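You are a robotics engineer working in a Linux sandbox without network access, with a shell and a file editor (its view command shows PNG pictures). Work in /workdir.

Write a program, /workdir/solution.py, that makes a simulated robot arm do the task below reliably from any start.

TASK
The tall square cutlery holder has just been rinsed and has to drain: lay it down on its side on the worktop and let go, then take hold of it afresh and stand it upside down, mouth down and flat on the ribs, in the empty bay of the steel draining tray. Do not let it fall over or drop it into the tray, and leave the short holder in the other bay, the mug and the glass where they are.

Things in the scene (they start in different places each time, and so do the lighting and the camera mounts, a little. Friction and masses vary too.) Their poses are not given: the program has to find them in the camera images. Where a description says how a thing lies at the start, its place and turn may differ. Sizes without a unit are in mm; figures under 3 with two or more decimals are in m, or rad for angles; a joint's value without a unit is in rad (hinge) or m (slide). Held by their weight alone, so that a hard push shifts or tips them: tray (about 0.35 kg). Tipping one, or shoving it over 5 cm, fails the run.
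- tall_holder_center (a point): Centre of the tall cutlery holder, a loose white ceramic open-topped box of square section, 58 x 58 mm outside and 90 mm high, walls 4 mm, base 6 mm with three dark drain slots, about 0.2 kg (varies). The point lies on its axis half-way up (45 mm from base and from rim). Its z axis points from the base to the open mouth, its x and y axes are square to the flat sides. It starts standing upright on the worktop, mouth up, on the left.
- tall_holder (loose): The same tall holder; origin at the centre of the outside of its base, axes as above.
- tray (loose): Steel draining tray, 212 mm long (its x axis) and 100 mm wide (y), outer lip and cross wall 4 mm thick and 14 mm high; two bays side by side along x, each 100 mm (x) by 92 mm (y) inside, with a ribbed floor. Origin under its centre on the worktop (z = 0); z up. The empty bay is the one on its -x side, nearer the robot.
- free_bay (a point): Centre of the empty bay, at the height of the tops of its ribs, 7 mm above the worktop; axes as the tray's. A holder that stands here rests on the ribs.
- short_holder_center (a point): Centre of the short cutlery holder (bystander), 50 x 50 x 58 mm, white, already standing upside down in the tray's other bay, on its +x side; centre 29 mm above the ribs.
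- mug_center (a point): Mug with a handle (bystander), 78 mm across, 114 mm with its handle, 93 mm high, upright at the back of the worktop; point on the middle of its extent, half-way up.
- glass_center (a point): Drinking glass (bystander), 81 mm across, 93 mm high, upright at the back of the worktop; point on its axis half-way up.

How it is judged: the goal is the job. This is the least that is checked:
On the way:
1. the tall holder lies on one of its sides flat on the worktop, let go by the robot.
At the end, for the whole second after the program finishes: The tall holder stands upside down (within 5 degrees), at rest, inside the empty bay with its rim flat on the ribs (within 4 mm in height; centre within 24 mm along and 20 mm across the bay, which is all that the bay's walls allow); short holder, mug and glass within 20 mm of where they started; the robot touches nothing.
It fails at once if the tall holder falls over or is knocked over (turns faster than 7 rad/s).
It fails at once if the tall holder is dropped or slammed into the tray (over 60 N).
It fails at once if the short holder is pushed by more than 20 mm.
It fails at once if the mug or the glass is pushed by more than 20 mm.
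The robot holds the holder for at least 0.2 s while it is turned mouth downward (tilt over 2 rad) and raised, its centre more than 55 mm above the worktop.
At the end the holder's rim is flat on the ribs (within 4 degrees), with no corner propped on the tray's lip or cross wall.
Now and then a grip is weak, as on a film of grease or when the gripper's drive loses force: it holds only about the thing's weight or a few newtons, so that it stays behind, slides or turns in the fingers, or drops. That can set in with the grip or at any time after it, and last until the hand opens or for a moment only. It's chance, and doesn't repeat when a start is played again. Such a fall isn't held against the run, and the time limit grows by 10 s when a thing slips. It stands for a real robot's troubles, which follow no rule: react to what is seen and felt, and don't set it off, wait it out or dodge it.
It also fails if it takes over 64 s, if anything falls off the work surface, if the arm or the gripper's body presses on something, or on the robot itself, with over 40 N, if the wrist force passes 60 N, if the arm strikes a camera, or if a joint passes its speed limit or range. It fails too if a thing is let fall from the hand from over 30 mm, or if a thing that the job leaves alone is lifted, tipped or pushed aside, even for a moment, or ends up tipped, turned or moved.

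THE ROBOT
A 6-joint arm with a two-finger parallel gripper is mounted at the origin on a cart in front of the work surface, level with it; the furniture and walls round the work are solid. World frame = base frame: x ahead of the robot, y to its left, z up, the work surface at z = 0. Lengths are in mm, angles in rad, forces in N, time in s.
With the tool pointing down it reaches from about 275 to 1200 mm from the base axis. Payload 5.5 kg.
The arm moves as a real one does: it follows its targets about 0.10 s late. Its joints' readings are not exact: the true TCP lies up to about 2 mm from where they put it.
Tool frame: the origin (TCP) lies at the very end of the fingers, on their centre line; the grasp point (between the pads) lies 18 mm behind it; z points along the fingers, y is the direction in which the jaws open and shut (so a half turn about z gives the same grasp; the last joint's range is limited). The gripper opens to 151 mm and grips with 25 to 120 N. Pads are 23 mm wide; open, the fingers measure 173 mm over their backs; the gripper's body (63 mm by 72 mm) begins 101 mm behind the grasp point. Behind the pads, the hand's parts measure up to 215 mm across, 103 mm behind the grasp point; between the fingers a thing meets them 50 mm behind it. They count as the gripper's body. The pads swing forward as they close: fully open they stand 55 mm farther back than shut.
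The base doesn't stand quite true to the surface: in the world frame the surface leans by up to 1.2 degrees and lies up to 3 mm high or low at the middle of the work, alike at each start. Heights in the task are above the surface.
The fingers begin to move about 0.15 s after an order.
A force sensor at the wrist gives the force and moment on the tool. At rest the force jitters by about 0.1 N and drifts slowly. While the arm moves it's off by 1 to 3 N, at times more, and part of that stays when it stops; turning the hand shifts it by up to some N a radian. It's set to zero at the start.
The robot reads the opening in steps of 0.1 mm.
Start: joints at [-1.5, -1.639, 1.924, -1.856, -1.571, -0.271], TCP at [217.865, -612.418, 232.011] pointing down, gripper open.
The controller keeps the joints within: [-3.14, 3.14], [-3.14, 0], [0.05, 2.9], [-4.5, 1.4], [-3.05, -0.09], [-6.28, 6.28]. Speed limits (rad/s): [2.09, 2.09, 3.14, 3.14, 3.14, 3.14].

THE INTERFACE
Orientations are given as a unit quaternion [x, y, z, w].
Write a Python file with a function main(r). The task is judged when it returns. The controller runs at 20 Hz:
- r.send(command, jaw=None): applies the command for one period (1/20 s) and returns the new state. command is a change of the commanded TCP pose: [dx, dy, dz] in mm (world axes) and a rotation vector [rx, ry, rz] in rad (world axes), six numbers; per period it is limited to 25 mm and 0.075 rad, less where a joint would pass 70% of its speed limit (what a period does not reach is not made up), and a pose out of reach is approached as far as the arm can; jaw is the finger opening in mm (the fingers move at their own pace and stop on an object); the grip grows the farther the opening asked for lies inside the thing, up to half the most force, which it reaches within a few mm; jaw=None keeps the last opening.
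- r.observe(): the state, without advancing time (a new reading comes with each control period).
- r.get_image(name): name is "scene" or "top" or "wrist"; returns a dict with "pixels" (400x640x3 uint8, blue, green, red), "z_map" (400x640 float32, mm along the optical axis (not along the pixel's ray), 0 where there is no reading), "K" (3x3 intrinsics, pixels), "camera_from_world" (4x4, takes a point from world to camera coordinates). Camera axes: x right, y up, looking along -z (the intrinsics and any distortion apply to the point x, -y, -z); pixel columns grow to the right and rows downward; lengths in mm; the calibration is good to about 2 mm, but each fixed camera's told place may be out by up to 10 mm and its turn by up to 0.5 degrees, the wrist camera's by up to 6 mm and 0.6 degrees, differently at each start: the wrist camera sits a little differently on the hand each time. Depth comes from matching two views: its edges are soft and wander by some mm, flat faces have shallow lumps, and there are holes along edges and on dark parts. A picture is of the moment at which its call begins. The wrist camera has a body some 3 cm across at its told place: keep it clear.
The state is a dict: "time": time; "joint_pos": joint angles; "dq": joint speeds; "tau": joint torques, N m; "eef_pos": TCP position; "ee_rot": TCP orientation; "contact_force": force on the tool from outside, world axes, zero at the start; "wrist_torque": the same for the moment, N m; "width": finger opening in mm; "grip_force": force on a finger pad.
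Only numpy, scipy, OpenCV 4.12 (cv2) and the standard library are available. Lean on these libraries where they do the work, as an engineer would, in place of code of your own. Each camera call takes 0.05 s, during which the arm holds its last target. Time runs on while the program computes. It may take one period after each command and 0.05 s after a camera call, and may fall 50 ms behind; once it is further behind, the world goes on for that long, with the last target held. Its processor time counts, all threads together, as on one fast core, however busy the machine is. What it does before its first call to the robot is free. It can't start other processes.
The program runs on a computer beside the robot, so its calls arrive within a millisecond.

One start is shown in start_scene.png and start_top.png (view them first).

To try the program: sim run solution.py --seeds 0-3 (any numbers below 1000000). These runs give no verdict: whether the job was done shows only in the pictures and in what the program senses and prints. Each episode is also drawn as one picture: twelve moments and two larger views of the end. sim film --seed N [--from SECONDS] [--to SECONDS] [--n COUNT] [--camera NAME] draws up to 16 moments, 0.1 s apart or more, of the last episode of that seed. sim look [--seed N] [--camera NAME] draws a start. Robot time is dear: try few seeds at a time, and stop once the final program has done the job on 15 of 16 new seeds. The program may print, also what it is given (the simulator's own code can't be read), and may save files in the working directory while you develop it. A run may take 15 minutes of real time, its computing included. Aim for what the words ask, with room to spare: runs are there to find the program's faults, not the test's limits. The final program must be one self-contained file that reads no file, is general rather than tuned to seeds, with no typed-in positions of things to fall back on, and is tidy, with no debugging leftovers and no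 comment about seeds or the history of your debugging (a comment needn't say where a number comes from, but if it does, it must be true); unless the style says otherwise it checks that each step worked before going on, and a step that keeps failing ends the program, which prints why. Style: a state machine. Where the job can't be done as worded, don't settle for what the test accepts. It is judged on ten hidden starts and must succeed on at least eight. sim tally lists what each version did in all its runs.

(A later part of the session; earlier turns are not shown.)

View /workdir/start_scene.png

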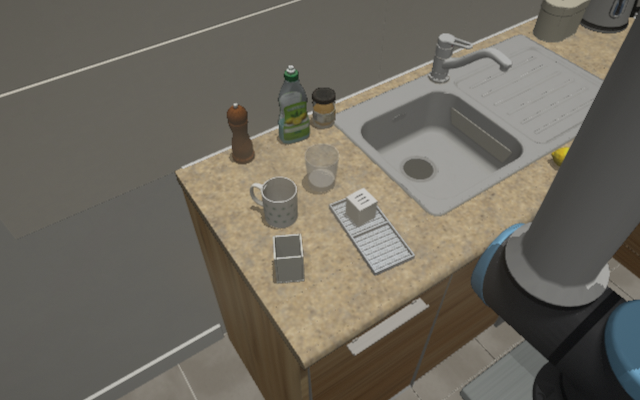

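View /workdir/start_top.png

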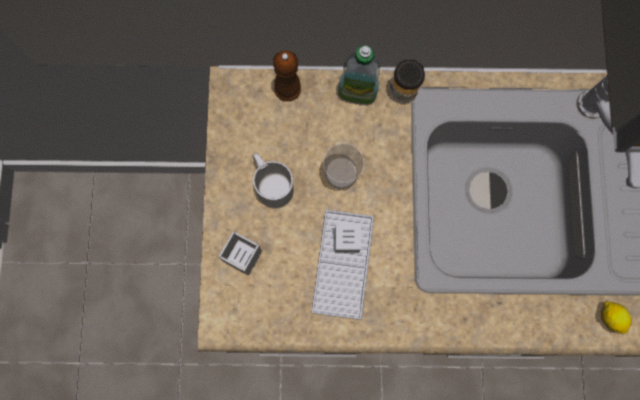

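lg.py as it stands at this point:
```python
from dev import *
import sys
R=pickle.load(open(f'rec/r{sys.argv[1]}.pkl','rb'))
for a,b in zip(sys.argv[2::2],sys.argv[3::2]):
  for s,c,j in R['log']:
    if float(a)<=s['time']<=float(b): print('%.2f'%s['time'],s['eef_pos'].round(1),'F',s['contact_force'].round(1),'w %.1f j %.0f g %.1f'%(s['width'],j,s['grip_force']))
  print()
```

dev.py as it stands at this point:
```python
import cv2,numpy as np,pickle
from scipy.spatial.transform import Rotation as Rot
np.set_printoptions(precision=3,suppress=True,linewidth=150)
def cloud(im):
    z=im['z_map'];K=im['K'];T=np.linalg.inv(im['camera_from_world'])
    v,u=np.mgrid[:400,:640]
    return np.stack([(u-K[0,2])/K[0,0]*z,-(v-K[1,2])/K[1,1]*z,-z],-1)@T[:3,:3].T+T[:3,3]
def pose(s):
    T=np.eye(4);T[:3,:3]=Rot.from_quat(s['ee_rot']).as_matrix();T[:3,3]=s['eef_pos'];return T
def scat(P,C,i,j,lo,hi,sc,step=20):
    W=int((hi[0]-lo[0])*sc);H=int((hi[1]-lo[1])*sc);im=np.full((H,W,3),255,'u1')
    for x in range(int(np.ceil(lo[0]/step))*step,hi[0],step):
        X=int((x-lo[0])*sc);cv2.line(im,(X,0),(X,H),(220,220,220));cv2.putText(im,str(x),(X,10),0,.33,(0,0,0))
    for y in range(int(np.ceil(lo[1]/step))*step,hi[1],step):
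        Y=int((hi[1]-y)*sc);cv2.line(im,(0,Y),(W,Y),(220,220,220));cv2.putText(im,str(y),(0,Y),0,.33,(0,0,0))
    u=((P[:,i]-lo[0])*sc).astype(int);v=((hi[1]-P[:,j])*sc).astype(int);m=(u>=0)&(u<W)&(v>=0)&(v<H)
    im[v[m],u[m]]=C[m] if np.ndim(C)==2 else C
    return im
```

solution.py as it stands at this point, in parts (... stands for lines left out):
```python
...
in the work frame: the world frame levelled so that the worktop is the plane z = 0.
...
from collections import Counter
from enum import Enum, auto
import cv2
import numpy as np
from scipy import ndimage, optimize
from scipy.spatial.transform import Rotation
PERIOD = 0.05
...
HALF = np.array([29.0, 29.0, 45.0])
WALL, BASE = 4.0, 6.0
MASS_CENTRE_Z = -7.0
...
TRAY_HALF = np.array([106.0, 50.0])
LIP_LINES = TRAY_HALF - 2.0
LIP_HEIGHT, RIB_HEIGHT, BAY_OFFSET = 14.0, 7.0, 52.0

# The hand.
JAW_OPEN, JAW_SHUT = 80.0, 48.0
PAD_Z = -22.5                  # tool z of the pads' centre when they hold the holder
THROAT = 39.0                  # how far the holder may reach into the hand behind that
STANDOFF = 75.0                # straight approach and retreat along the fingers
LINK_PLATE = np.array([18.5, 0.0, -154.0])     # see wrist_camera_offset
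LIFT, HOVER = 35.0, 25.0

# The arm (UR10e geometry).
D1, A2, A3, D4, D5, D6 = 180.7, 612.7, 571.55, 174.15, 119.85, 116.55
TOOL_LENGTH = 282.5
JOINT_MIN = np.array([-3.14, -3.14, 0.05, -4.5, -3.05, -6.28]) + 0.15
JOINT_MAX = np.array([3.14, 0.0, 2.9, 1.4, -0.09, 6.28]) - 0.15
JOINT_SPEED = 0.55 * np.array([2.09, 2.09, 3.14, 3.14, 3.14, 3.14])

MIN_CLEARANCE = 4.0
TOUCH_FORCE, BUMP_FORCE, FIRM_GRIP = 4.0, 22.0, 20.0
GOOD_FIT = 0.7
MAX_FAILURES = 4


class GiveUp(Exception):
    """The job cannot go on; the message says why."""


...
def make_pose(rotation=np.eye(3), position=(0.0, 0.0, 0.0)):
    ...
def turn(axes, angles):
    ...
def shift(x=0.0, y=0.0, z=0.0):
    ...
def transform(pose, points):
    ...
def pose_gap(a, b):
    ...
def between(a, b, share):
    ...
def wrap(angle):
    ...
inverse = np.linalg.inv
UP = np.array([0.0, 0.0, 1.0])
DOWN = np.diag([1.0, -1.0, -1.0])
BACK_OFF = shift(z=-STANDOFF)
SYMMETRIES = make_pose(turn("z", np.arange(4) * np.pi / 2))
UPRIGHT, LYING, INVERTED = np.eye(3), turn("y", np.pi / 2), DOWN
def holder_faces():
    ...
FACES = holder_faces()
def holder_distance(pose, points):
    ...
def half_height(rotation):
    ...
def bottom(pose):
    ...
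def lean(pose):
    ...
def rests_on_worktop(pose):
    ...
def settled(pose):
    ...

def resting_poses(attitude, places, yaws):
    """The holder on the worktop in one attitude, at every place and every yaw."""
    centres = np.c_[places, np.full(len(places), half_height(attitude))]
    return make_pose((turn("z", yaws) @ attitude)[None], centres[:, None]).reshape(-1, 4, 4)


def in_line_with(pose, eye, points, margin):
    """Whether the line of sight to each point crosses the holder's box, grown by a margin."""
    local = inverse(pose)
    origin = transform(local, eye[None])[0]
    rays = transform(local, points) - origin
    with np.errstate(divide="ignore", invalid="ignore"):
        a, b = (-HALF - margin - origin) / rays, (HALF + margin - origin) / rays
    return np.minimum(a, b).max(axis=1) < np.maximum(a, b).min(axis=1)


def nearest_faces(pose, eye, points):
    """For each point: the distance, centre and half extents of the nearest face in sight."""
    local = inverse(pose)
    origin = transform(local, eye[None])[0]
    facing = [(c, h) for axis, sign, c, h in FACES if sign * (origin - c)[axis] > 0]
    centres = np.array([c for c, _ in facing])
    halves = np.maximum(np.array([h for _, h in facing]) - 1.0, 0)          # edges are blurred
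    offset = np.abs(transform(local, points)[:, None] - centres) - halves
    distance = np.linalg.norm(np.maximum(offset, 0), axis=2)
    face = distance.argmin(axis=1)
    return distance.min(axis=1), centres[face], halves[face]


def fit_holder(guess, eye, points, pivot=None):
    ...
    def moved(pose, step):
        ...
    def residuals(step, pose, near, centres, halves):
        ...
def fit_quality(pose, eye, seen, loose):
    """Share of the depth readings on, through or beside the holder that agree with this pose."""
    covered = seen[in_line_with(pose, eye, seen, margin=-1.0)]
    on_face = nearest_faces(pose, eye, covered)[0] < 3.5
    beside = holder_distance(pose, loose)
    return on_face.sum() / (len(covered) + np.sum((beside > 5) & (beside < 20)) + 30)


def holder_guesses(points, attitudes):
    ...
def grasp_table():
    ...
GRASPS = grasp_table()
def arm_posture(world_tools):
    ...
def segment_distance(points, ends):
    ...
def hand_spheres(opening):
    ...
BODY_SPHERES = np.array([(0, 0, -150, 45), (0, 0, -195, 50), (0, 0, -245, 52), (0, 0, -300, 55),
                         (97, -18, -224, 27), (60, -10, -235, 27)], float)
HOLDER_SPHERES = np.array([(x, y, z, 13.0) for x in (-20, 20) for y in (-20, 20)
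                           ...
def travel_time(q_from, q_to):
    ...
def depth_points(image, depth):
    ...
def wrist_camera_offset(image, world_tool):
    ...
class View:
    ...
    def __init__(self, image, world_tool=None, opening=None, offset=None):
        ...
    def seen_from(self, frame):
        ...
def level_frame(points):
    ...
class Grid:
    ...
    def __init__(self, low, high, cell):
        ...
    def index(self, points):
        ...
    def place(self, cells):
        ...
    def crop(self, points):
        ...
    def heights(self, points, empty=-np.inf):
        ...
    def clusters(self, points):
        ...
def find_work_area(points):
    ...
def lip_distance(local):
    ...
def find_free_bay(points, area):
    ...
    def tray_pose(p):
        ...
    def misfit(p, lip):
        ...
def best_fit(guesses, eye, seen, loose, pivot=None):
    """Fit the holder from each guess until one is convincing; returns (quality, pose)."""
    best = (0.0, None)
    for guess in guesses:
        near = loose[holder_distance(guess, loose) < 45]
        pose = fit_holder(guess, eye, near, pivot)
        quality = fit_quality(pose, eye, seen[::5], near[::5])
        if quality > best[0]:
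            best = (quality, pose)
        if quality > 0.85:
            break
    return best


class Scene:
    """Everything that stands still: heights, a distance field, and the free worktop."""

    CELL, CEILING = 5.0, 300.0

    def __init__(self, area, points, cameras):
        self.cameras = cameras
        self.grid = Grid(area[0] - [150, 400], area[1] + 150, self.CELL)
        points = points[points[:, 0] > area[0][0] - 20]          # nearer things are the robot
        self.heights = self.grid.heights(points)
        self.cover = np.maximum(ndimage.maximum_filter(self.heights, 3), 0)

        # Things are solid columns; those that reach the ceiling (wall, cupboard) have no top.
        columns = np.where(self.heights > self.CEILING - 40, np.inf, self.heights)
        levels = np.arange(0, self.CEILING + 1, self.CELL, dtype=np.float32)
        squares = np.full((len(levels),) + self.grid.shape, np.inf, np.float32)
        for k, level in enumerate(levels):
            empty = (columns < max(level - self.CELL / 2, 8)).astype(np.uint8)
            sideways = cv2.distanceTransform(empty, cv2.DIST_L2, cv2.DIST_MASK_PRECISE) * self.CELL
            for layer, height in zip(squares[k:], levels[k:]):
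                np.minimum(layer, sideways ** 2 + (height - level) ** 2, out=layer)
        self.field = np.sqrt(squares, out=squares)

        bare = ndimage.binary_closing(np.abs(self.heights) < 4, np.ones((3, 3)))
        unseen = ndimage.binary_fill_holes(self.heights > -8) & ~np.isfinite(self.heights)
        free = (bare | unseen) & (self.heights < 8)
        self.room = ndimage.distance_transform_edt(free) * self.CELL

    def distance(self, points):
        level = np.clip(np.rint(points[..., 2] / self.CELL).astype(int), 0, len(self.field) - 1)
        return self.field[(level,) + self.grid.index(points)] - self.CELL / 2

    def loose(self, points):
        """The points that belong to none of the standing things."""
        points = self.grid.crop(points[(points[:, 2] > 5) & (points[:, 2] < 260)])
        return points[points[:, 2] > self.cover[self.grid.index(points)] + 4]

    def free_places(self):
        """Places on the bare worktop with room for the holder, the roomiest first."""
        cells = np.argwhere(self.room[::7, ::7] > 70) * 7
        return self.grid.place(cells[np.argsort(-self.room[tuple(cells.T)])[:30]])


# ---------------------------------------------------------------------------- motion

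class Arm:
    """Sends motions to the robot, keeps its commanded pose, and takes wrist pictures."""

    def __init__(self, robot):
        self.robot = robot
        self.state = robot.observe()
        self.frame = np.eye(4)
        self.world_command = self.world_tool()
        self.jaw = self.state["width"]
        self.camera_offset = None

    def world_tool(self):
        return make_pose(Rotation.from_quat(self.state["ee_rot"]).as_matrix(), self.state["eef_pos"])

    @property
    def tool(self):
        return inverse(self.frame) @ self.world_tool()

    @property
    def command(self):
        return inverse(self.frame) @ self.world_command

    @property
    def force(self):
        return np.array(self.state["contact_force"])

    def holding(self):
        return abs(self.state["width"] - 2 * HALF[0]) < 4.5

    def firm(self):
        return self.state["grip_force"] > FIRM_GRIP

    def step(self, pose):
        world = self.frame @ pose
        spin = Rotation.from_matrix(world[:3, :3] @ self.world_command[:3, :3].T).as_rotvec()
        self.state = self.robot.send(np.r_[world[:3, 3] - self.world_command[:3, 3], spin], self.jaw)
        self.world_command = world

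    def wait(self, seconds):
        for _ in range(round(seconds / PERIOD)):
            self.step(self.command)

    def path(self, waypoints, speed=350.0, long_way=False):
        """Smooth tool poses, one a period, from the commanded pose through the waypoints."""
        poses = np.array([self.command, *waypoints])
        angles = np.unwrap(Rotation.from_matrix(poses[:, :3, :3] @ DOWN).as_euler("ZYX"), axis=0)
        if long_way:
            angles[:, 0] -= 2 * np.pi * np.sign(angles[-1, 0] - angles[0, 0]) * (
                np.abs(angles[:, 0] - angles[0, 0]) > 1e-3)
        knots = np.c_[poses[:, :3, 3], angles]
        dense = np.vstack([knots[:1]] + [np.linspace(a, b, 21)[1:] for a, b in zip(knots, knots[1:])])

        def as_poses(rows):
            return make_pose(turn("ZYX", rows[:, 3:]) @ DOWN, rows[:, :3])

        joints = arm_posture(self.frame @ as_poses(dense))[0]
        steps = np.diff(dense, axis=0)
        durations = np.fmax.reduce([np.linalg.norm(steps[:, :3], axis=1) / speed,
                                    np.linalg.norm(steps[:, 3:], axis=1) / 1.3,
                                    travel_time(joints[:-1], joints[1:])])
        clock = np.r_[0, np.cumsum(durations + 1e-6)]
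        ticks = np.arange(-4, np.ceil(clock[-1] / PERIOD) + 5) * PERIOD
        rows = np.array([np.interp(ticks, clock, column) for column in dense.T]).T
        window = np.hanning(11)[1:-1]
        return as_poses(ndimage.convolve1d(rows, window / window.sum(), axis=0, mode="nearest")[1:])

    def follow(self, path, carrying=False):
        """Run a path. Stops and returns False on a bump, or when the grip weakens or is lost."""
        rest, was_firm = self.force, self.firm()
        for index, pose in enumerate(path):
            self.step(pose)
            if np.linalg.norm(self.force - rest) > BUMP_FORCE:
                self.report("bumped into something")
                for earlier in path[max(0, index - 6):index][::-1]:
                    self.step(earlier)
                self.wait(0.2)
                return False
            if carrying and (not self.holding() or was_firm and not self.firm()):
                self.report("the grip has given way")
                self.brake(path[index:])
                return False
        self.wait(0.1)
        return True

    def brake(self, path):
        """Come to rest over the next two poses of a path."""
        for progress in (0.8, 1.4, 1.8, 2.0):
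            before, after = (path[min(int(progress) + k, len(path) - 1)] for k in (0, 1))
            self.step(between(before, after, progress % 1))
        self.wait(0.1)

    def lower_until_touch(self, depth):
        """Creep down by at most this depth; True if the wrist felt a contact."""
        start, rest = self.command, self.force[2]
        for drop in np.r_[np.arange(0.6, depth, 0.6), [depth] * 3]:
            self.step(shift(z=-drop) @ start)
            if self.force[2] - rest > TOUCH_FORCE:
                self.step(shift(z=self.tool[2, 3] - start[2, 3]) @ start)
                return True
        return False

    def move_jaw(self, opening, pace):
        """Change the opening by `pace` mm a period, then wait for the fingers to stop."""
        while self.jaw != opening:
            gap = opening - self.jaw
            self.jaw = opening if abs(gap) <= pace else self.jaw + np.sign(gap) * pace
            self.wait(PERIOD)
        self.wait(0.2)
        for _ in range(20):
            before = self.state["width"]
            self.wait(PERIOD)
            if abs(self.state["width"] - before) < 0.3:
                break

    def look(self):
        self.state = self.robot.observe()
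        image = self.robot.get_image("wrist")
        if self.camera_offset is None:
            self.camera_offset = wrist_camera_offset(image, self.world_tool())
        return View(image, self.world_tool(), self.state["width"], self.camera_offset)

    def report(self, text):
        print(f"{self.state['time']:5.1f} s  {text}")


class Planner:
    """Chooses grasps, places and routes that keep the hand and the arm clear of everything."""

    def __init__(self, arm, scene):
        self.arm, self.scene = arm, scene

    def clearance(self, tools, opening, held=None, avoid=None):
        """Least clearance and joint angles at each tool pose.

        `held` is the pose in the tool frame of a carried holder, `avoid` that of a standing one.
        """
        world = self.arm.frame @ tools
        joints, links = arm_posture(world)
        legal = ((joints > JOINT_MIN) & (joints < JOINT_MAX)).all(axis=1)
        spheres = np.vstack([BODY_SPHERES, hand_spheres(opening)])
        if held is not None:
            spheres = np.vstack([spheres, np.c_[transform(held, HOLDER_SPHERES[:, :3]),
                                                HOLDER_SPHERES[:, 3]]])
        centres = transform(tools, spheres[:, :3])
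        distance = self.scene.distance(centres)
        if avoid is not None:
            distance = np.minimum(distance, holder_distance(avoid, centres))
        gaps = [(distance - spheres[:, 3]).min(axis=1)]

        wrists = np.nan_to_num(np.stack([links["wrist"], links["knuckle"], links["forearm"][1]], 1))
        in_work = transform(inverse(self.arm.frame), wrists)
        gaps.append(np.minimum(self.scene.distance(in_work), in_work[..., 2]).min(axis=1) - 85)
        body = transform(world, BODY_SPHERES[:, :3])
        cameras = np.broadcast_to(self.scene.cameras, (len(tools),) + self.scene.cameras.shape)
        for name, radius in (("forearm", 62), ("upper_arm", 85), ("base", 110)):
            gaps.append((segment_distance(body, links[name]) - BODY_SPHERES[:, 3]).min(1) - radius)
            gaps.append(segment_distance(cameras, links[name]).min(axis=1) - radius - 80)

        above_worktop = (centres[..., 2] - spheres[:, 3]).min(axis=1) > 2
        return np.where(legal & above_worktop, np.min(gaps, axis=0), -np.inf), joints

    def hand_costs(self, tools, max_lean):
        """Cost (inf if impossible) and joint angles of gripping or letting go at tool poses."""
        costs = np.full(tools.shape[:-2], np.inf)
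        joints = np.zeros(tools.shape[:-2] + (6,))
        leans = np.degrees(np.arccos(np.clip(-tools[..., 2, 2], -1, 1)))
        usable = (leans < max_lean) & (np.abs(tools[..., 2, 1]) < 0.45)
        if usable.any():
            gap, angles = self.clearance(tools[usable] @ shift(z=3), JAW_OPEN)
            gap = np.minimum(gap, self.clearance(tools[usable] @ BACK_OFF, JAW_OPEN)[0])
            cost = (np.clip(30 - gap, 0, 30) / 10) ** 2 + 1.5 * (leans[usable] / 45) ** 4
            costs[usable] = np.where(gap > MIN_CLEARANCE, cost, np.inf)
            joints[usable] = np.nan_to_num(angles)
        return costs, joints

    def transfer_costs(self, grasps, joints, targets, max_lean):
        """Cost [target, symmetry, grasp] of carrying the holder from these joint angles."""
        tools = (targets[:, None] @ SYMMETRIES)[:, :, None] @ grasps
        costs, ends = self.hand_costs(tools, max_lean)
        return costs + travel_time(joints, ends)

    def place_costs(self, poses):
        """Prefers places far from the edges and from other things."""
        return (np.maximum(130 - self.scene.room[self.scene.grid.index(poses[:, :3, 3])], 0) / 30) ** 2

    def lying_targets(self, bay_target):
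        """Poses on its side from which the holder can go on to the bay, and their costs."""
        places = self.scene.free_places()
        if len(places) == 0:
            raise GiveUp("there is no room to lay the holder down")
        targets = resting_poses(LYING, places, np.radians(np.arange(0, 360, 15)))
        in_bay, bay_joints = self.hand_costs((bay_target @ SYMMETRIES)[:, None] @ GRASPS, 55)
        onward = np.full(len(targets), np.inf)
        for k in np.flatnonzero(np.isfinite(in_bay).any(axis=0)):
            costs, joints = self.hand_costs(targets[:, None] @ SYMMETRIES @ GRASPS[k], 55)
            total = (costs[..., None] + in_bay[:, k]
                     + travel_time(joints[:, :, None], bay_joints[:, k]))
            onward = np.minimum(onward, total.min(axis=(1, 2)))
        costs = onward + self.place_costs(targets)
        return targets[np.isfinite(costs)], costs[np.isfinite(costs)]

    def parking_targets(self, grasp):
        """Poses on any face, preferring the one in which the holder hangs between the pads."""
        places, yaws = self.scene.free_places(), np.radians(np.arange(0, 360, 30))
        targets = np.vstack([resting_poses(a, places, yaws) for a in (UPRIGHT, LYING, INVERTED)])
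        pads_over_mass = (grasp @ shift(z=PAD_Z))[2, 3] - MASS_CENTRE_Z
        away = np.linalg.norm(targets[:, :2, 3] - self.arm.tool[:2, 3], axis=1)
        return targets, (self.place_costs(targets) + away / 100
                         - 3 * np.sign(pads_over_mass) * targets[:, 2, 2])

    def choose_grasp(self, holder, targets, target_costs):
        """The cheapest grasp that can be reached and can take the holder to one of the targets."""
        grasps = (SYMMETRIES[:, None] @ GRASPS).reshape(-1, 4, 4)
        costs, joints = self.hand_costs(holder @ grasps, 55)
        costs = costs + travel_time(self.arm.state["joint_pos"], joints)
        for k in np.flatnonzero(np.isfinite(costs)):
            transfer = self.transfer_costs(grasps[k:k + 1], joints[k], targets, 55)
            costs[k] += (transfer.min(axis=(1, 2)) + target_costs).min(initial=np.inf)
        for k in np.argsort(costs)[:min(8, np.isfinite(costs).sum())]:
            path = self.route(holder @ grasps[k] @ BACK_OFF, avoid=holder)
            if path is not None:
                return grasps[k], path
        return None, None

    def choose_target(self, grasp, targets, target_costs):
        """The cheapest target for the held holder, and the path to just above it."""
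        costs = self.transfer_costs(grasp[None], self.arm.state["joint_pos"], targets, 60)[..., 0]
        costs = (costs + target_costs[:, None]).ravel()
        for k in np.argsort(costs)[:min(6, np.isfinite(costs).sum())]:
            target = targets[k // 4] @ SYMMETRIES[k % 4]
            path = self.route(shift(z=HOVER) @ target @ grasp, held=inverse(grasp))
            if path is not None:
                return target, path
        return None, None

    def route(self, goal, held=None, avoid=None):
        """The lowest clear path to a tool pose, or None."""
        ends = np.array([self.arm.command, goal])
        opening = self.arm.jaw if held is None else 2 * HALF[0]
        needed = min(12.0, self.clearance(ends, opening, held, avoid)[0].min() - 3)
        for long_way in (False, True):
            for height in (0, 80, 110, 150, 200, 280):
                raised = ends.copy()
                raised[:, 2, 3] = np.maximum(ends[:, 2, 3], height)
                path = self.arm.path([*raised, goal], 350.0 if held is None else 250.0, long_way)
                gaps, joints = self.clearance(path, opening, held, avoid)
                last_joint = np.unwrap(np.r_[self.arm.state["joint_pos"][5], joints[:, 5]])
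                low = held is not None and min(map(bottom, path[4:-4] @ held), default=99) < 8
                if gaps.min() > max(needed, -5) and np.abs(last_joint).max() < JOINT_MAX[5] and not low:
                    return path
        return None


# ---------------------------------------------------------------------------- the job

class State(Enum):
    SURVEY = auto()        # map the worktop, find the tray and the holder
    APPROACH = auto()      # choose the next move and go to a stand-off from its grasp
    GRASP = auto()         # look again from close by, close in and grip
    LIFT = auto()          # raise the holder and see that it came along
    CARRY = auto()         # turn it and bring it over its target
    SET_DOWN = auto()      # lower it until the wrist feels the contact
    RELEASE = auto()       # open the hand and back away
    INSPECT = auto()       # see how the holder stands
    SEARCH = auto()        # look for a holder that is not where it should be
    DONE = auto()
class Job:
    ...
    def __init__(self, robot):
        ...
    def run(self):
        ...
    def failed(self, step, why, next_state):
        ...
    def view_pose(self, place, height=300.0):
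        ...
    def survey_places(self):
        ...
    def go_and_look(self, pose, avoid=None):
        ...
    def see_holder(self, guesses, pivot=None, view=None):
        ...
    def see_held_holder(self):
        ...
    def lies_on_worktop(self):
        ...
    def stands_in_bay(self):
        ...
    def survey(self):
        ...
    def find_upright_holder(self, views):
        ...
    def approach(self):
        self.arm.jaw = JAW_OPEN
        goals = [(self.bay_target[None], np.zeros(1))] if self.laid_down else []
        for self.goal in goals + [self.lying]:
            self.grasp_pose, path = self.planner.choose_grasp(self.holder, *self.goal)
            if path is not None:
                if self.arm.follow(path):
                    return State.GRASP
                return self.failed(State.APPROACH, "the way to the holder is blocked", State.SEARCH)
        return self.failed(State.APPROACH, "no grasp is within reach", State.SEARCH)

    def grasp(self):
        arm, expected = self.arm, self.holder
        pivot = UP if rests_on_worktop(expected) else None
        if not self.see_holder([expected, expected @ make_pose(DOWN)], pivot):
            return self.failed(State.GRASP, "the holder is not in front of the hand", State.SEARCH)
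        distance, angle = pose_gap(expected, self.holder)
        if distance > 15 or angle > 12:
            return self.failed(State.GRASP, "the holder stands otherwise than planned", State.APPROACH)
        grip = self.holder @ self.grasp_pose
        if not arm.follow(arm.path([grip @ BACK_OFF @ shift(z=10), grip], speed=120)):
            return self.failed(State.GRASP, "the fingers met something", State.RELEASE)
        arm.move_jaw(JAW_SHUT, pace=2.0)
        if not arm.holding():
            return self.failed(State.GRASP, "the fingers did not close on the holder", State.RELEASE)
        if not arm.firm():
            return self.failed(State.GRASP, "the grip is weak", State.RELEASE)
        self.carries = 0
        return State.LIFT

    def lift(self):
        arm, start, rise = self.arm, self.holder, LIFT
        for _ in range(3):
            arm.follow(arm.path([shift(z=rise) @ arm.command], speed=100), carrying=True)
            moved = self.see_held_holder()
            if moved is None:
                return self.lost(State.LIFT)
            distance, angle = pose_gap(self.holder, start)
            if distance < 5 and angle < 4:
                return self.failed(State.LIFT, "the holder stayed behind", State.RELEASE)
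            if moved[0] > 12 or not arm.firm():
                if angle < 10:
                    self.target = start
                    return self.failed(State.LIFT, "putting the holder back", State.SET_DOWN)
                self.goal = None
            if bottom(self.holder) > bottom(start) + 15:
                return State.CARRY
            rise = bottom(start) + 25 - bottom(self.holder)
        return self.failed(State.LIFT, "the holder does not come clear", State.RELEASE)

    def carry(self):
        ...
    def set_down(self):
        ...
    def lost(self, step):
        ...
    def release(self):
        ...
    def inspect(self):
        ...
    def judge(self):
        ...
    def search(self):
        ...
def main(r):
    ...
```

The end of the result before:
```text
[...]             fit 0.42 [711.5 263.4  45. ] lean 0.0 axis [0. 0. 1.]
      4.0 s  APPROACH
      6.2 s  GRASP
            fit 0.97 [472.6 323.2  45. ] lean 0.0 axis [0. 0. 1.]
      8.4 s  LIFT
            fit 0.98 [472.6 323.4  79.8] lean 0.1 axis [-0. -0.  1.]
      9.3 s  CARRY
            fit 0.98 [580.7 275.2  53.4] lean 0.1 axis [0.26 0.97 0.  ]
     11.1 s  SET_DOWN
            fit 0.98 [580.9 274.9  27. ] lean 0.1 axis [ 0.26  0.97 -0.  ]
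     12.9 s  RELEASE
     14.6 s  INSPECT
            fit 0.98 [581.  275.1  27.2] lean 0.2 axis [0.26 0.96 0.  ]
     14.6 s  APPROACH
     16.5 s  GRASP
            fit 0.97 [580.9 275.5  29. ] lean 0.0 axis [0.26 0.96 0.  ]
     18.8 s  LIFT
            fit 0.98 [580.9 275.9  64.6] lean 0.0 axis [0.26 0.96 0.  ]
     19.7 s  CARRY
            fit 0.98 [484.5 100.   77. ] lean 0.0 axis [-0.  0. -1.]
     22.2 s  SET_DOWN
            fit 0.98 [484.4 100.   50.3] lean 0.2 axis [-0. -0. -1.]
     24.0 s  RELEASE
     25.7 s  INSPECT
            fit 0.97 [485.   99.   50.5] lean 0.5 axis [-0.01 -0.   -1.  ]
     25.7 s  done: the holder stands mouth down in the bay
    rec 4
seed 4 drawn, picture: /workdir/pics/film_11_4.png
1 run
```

```bash
cd /workdir; python3 lg.py 3 18.7 19.6 23.4 24 28 28.5; python3 -c "
from dev import *
R=pickle.load(open('rec/r1.pkl','rb'));R3=pickle.load(open('rec/r3.pkl','rb'))
ims=[im['pixels'] for n,s,im in R['img'] if n=='wrist' and 21<s['time']<23.2]+[im['pixels'] for n,s,im in R3['img'] if n=='wrist' and 31<s['time']<33]
cv2.imwrite('a.png',np.vstack([np.hstack(ims[:2]),np.hstack(ims[2:4])]))
"
```

View /workdir/a.png

```text
18.70 [470.  161.8  18.8] F [-0.2 -0.5 -0.2] w 68.0 j 62 g 0.0
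18.75 [470.  161.8  18.8] F [-0.2 -0.6 -0.1] w 66.0 j 60 g 0.0
18.80 [470.1 161.7  18.9] F [-0.3 -0.5 -0.1] w 64.1 j 58 g 0.0
18.85 [470.1 161.7  18.9] F [-0.3 -0.6 -0.3] w 62.1 j 56 g 0.0
18.90 [470.1 161.7  18.9] F [-0.2 -0.5 -0. ] w 60.1 j 54 g 0.0
18.95 [470.1 161.7  18.9] F [-1.  -1.   2.5] w 58.1 j 52 g 2.2
19.00 [470.3 161.7  19.2] F [-1.7 -0.8  5.1] w 57.2 j 50 g 45.1
19.05 [470.4 161.6  19.2] F [-1.1 -0.6  5.9] w 57.0 j 48 g 62.0
19.10 [470.4 161.7  19.2] F [-1.  -0.5  5.9] w 57.0 j 48 g 62.1
19.15 [470.4 161.7  19.2] F [-1.  -0.5  5.7] w 57.0 j 48 g 62.1
19.20 [470.4 161.7  19.2] F [ 0.2 -0.4  3.9] w 56.8 j 48 g 62.6
19.25 [470.3 161.7  19.1] F [ 0.1 -0.4  0.8] w 57.6 j 48 g 22.3
19.30 [470.2 161.7  19. ] F [ 0.4 -0.4  1.1] w 57.7 j 48 g 15.1
19.35 [470.2 161.7  19. ] F [ 0.3 -0.5  1.1] w 57.7 j 52 g 14.2
19.40 [470.2 161.7  19. ] F [ 0.4 -0.5  1. ] w 57.7 j 56 g 14.1
19.45 [470.2 161.7  19. ] F [ 0.4 -0.6  1.1] w 57.7 j 60 g 14.1
19.50 [470.4 161.7  19.2] F [-0.1 -0.2  3.2] w 56.8 j 64 g 62.6
19.55 [470.4 161.7  19.2] F [ 0.3 -0.2  3.9] w 56.8 j 68 g 62.5
19.60 [470.2 161.7  19. ] F [-0.5 -0.5 -0.5] w 59.9 j 72 g 0.0

23.40 [470.1 162.2  18.9] F [-0.2 -0.2 -0.3] w 60.1 j 54 g 0.0
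23.45 [470.2 162.2  18.9] F [-1.4 -0.7  1.7] w 58.1 j 52 g 2.1
23.50 [470.4 162.2  19.1] F [-1.6 -0.5  4.4] w 57.2 j 50 g 45.1
23.55 [470.5 162.2  19.2] F [-0.7 -0.1  5.4] w 57.0 j 48 g 62.1
23.60 [470.4 162.2  19.2] F [-1.  -0.2  5.2] w 57.0 j 48 g 62.1
23.65 [470.5 162.2  19.2] F [-0.9 -0.   5.2] w 57.0 j 48 g 62.1
23.70 [470.4 162.2  19.1] F [-0.1  0.1  3.7] w 56.8 j 48 g 62.6
23.75 [470.3 162.2  19.1] F [0.1 0.3 0.6] w 57.6 j 48 g 26.4
23.80 [470.3 162.2  19. ] F [ 0.4 -0.   1. ] w 57.7 j 48 g 19.9
23.85 [470.3 162.2  19. ] F [ 0.3 -0.1  1. ] w 57.7 j 52 g 19.1
23.90 [470.3 162.1  19. ] F [ 0.5 -0.1  1.1] w 57.7 j 56 g 19.0
23.95 [470.3 162.2  19. ] F [ 0.2 -0.   1.2] w 57.7 j 60 g 19.0
24.00 [470.5 162.1  19.2] F [-0.3  0.4  3.2] w 56.8 j 64 g 62.6

28.00 [469.7 163.8  20.5] F [-0.1 -0.9 -0.2] w 60.1 j 54 g 0.3
28.05 [469.8 163.7  20.5] F [-1.1 -1.1  1.6] w 58.1 j 52 g 1.9
28.10 [469.9 163.7  20.7] F [-2.  -0.9  4.8] w 57.2 j 50 g 45.1
28.15 [470.  163.7  20.8] F [-1.4 -0.6  6. ] w 57.0 j 48 g 62.1
28.20 [470.  163.7  20.8] F [-1.4 -0.4  5.9] w 57.0 j 48 g 62.1
28.25 [470.  163.7  20.8] F [-1.4 -0.6  5.9] w 57.0 j 48 g 62.1
28.30 [470.  163.7  20.8] F [-1.5 -0.4  5.8] w 57.0 j 48 g 62.1
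28.35 [470.  163.7  20.8] F [-1.3 -0.5  5.9] w 57.0 j 48 g 62.1
28.40 [470.  163.7  20.8] F [-1.4 -0.5  5.8] w 57.0 j 48 g 62.1
28.45 [470.  163.7  20.8] F [-1.  -0.3  5.2] w 57.0 j 48 g 62.2
28.50 [469.9 163.8  20.8] F [ 0.7 -0.1  1.5] w 56.8 j 48 g 62.7
```

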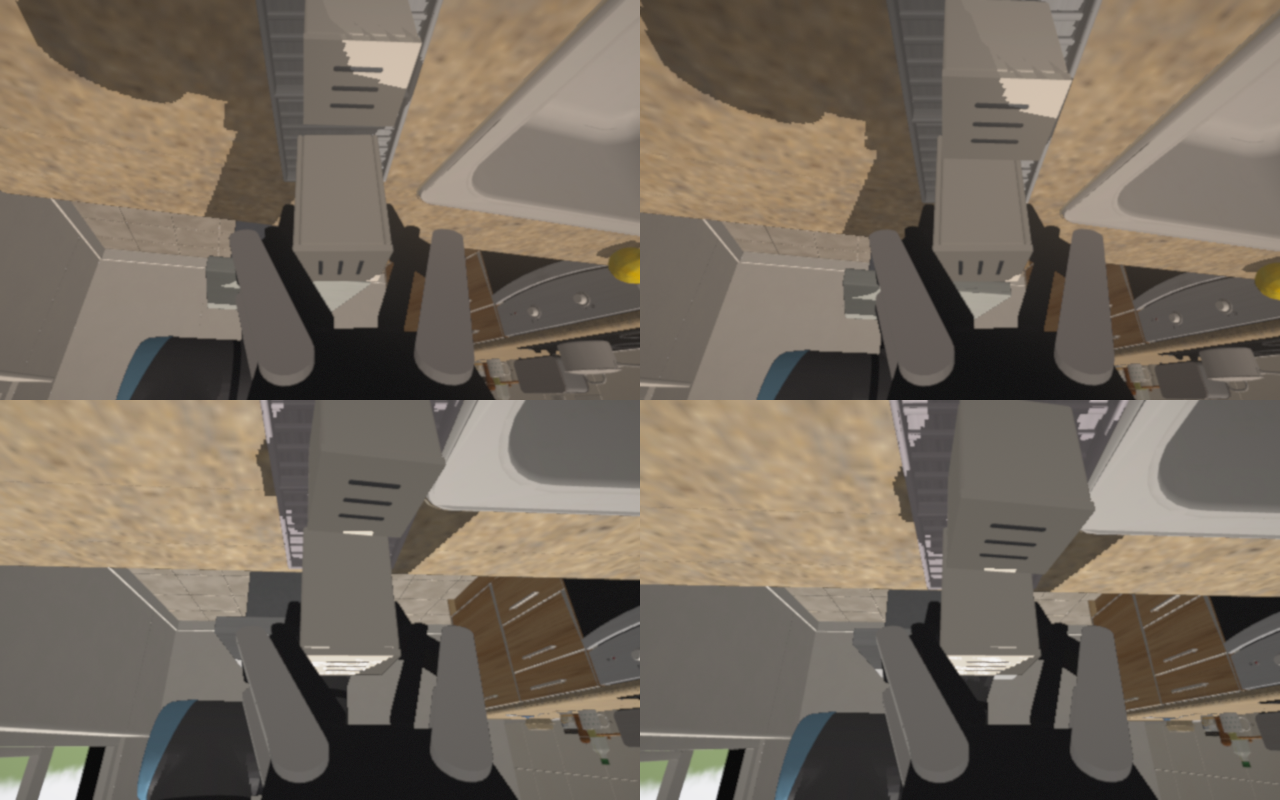

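```bash
cd /workdir; cat > cal2.py <<'E'
from dev import *
import solution as S, sys
from scipy.optimize import least_squares
for k in map(int,sys.argv[1:]):
    R=pickle.load(open(f'rec/r{k}.pkl','rb'));W=[(s,im) for n,s,im in R['img'] if n=='wrist']
    off=S.wrist_camera_offset(W[0][1],pose(W[0][0]))
    D=[]
    for s,im in W[1:]:
        T=pose(s);P=S.View(im,T,s['width'],off).points
        P=P[(P[:,0]>370)&(P[:,0]<700)&(P[:,1]>-50)&(P[:,1]<340)]
        h=P[:,2]-(3-0.019*(P[:,0]-550)+.004*(P[:,1]-150));P=P[abs(h)<9];h=h[abs(h)<9]
        if len(P)<3000: continue
        P=P[abs(h-np.median(h))<3];P=P[::len(P)//300]
        D.append((T,S.transform(np.linalg.inv(T),P)))
    c=np.array([18,0,-140.])
    def res(p):
        o=[]
        for T,P in D:
            Q=S.transform(T,Rot.from_rotvec(p[3:6]/100).apply(P-c)+c+p[:3]);o.append(Q[:,2]-p[6]-p[7]/100*(Q[:,0]-550)-p[8]/100*(Q[:,1]-150))
        return np.r_[np.concatenate(o),p[1]*30]
    x=least_squares(res,np.zeros(9),loss='soft_l1');print(k,off.round(1),'dxyz',x.x[:3].round(1),'rot deg',np.degrees(x.x[3:6]/100).round(2),'plane',x.x[6:].round(2),x.fun.std().round(2))
E
python3 cal2.py 0 1 2 3 4
```

```text
0 [ 1.6 -2.3  2. ] dxyz [ 1.9  0.  -1.8] rot deg [-0.51  0.03 -0.05] plane [ 4.07 -2.14  0.42] 0.55
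1 [0.5 3.8 1.5] dxyz [ 2.1 -0.  -0.1] rot deg [-0.11  0.15  0.16] plane [ 3.8  -2.08  0.28] 0.58
2 [ 3.5 -0.7 -0.4] dxyz [ 2.3 -0.  -4.5] rot deg [ 0.33 -0.1  -0.28] plane [ 5.5  -2.12  0.28] 0.62
3 [-2.1 -0.3  2.7] dxyz [ 2.8  0.  -0.6] rot deg [-0.24  0.15 -0.14] plane [ 3.32 -2.18  0.38] 0.53
4 [-2.3 -0.  -4.5] dxyz [ 1.9 -0.   0.2] rot deg [-0.06  0.02  0.14] plane [ 2.82 -1.99  0.39] 0.55
```

```bash
cd /workdir; python3 - <<'E'
s=open('solution.py').read()
def rep(a,b):
    global s
    assert s.count(a)==1,a
    s=s.replace(a,b)
rep("[18.5, 0.0, -154.0]","[20.7, 0.0, -154.7]")
rep("4.0, 22.0, 20.0","4.0, 22.0, 35.0")
rep("MAX_FAILURES = 4","MAX_FAILURES = 5")
a=s.index("def in_line_with");b=s.index("def nearest_faces")
s=s[:a]+'''def reaches_holder(pose, eye, points, margin):
    """Whether the line of sight enters the holder's box, grown by a margin, before each point."""
    local = inverse(pose)
    origin = transform(local, eye[None])[0]
    rays = transform(local, points) - origin
    with np.errstate(divide="ignore", invalid="ignore"):
        a, b = (-HALF - margin - origin) / rays, (HALF + margin - origin) / rays
    enter, leave = np.minimum(a, b).max(axis=1), np.maximum(a, b).min(axis=1)
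    return (enter < leave) & (enter < 1.03)


'''+s[b:]
s=s.replace("in_line_with(","reaches_holder(")
rep('''        return costs + travel_time(joints, ends)
''','''        camera_below = tools[..., 2, 0] < 0          # from there the view is easily blocked
        return costs + travel_time(joints, ends) + 1.5 * camera_below
''')
rep('''        in_bay, bay_joints = self.hand_costs((bay_target @ SYMMETRIES)[:, None] @ GRASPS, 55)
''','''        in_bay, bay_joints = self.hand_costs((bay_target @ SYMMETRIES)[:, None] @ GRASPS, 55)
''')
rep('''    GRASP = auto()         # look again from close by, close in and grip
''','''    REACH = auto()         # look again from close by and put the fingers round the holder
    GRIP = auto()          # close the fingers and see that they hold firmly
''')
a=s.index('''        arm.move_jaw(JAW_SHUT, pace=2.0)''');b=s.index("    def lift(self)")
s=s[:a].replace("State.GRASP","State.REACH").replace("def grasp(self)","def reach(self)")+'''        return State.GRIP

    def grip(self):
        arm = self.arm
        arm.move_jaw(JAW_SHUT, pace=2.0)
        if not arm.holding():
            return self.failed(State.GRIP, "the fingers did not close on the holder", State.RELEASE)
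        if not arm.firm():
            arm.move_jaw(JAW_OPEN, pace=4.0)
            return self.failed(State.GRIP, "the grip is weak", State.GRIP)
        self.carries = 0
        return State.LIFT

'''+s[b:]
open('solution.py','w').write(s)
E
cat > off3.py <<'E'
from dev import *
import solution as S, sys
out=[]
class Stop(Exception):pass
for k in map(int,sys.argv[1:]):
    R=pickle.load(open(f'rec/r{k}.pkl','rb'));I=R['img']
    class Fk:
        def observe(s): return I[0][1]
        def get_image(s,n): return [im for m,_,im in I if m==n][0]
    j=S.Job(Fk());off=S.wrist_camera_offset(I[0][2],pose(I[0][1]))
    vs=[S.View(im,pose(s),s['width'],off) for n,s,im in I[3:5]]
    j.go_and_look=lambda p,it=iter(vs):next(it)
    j.survey();print(k,j.holder[:3,3],len(j.lying[0]),np.sort(j.lying[1])[:3])
    grid=S.Grid(j.area[0]-60,j.area[1]+60,4.)
    for v in vs:
        e,P=v.seen_from(j.arm.frame)
        print('  ',[(c[:,:2].mean(0).round(),len(c),np.round(cv2.minAreaRect(c[:,:2].astype('f4'))[1])) for c in grid.clusters(P[(P[:,2]>72)&(P[:,2]<130)]) if c[0,0]<820])
    sc=j.scene
    h=cv2.applyColorMap(np.clip((np.nan_to_num(sc.heights,neginf=-99)+20)*2,0,255).astype('u1'),cv2.COLORMAP_TURBO)
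    ro=cv2.applyColorMap(np.clip(sc.room*2,0,255).astype('u1'),cv2.COLORMAP_TURBO)
    out.append(cv2.resize(np.vstack([x[::-1,::-1][10:170,20:150] for x in (h,ro)]),None,fx=2.6,fy=2.6,interpolation=0))
cv2.imwrite('a.png',np.hstack(out))
E
python3 off3.py 0 1 2 3 4
```

View /workdir/a.png

```text
0 [525.153 178.66   45.   ] 424 [3.768 3.816 3.821]
   [(array([683., 108.]), 183, array([14., 61.])), (array([528., 151.]), 163, array([57., 10.]))]
   [(array([733., 138.]), 577, array([74., 75.])), (array([779., 273.]), 331, array([32., 75.])), (array([518., 189.]), 205, array([55., 56.]))]
1 [593.43  246.636  45.   ] 418 [4.606 4.823 4.825]
   [(array([801., 158.]), 372, array([29., 65.])), (array([752., 112.]), 220, array([24., 66.])), (array([593., 223.]), 199, array([53., 41.]))]
   [(array([802., 136.]), 671, array([47., 80.])), (array([742., 239.]), 321, array([41., 75.])), (array([740., 133.]), 266, array([17., 63.])), (array([594., 246.]), 229, array([58., 63.])), (array([694., 209.]), 205, array([20., 66.]))]
2 [417.176 143.939  45.   ] 299 [4.172 4.187 4.248]
   [(array([417., 149.]), 404, array([58., 63.])), (array([699., 108.]), 224, array([19., 64.]))]
   [(array([749., 138.]), 468, array([75., 57.])), (array([420., 142.]), 459, array([61., 57.])), (array([718., 303.]), 204, array([34., 77.])), (array([682., 128.]), 154, array([11., 53.]))]
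3 [600.96  221.183  45.   ] 399 [3.969 3.981 3.991]
   [(array([596., 193.]), 157, array([ 9., 49.]))]
   [(array([714.,  91.]), 416, array([80., 41.])), (array([739., 237.]), 355, array([41., 76.])), (array([603., 221.]), 258, array([60., 56.]))]
4 [473.47 320.6   45.  ] 52 [5.92  5.953 6.079]
   [(array([768., 122.]), 294, array([19., 58.]))]
   [(array([762., 109.]), 662, array([81., 43.])), (array([476., 312.]), 437, array([55., 62.])), (array([728., 275.]), 255, array([47., 70.])), (array([679., 231.]), 171, array([12., 51.]))]
```

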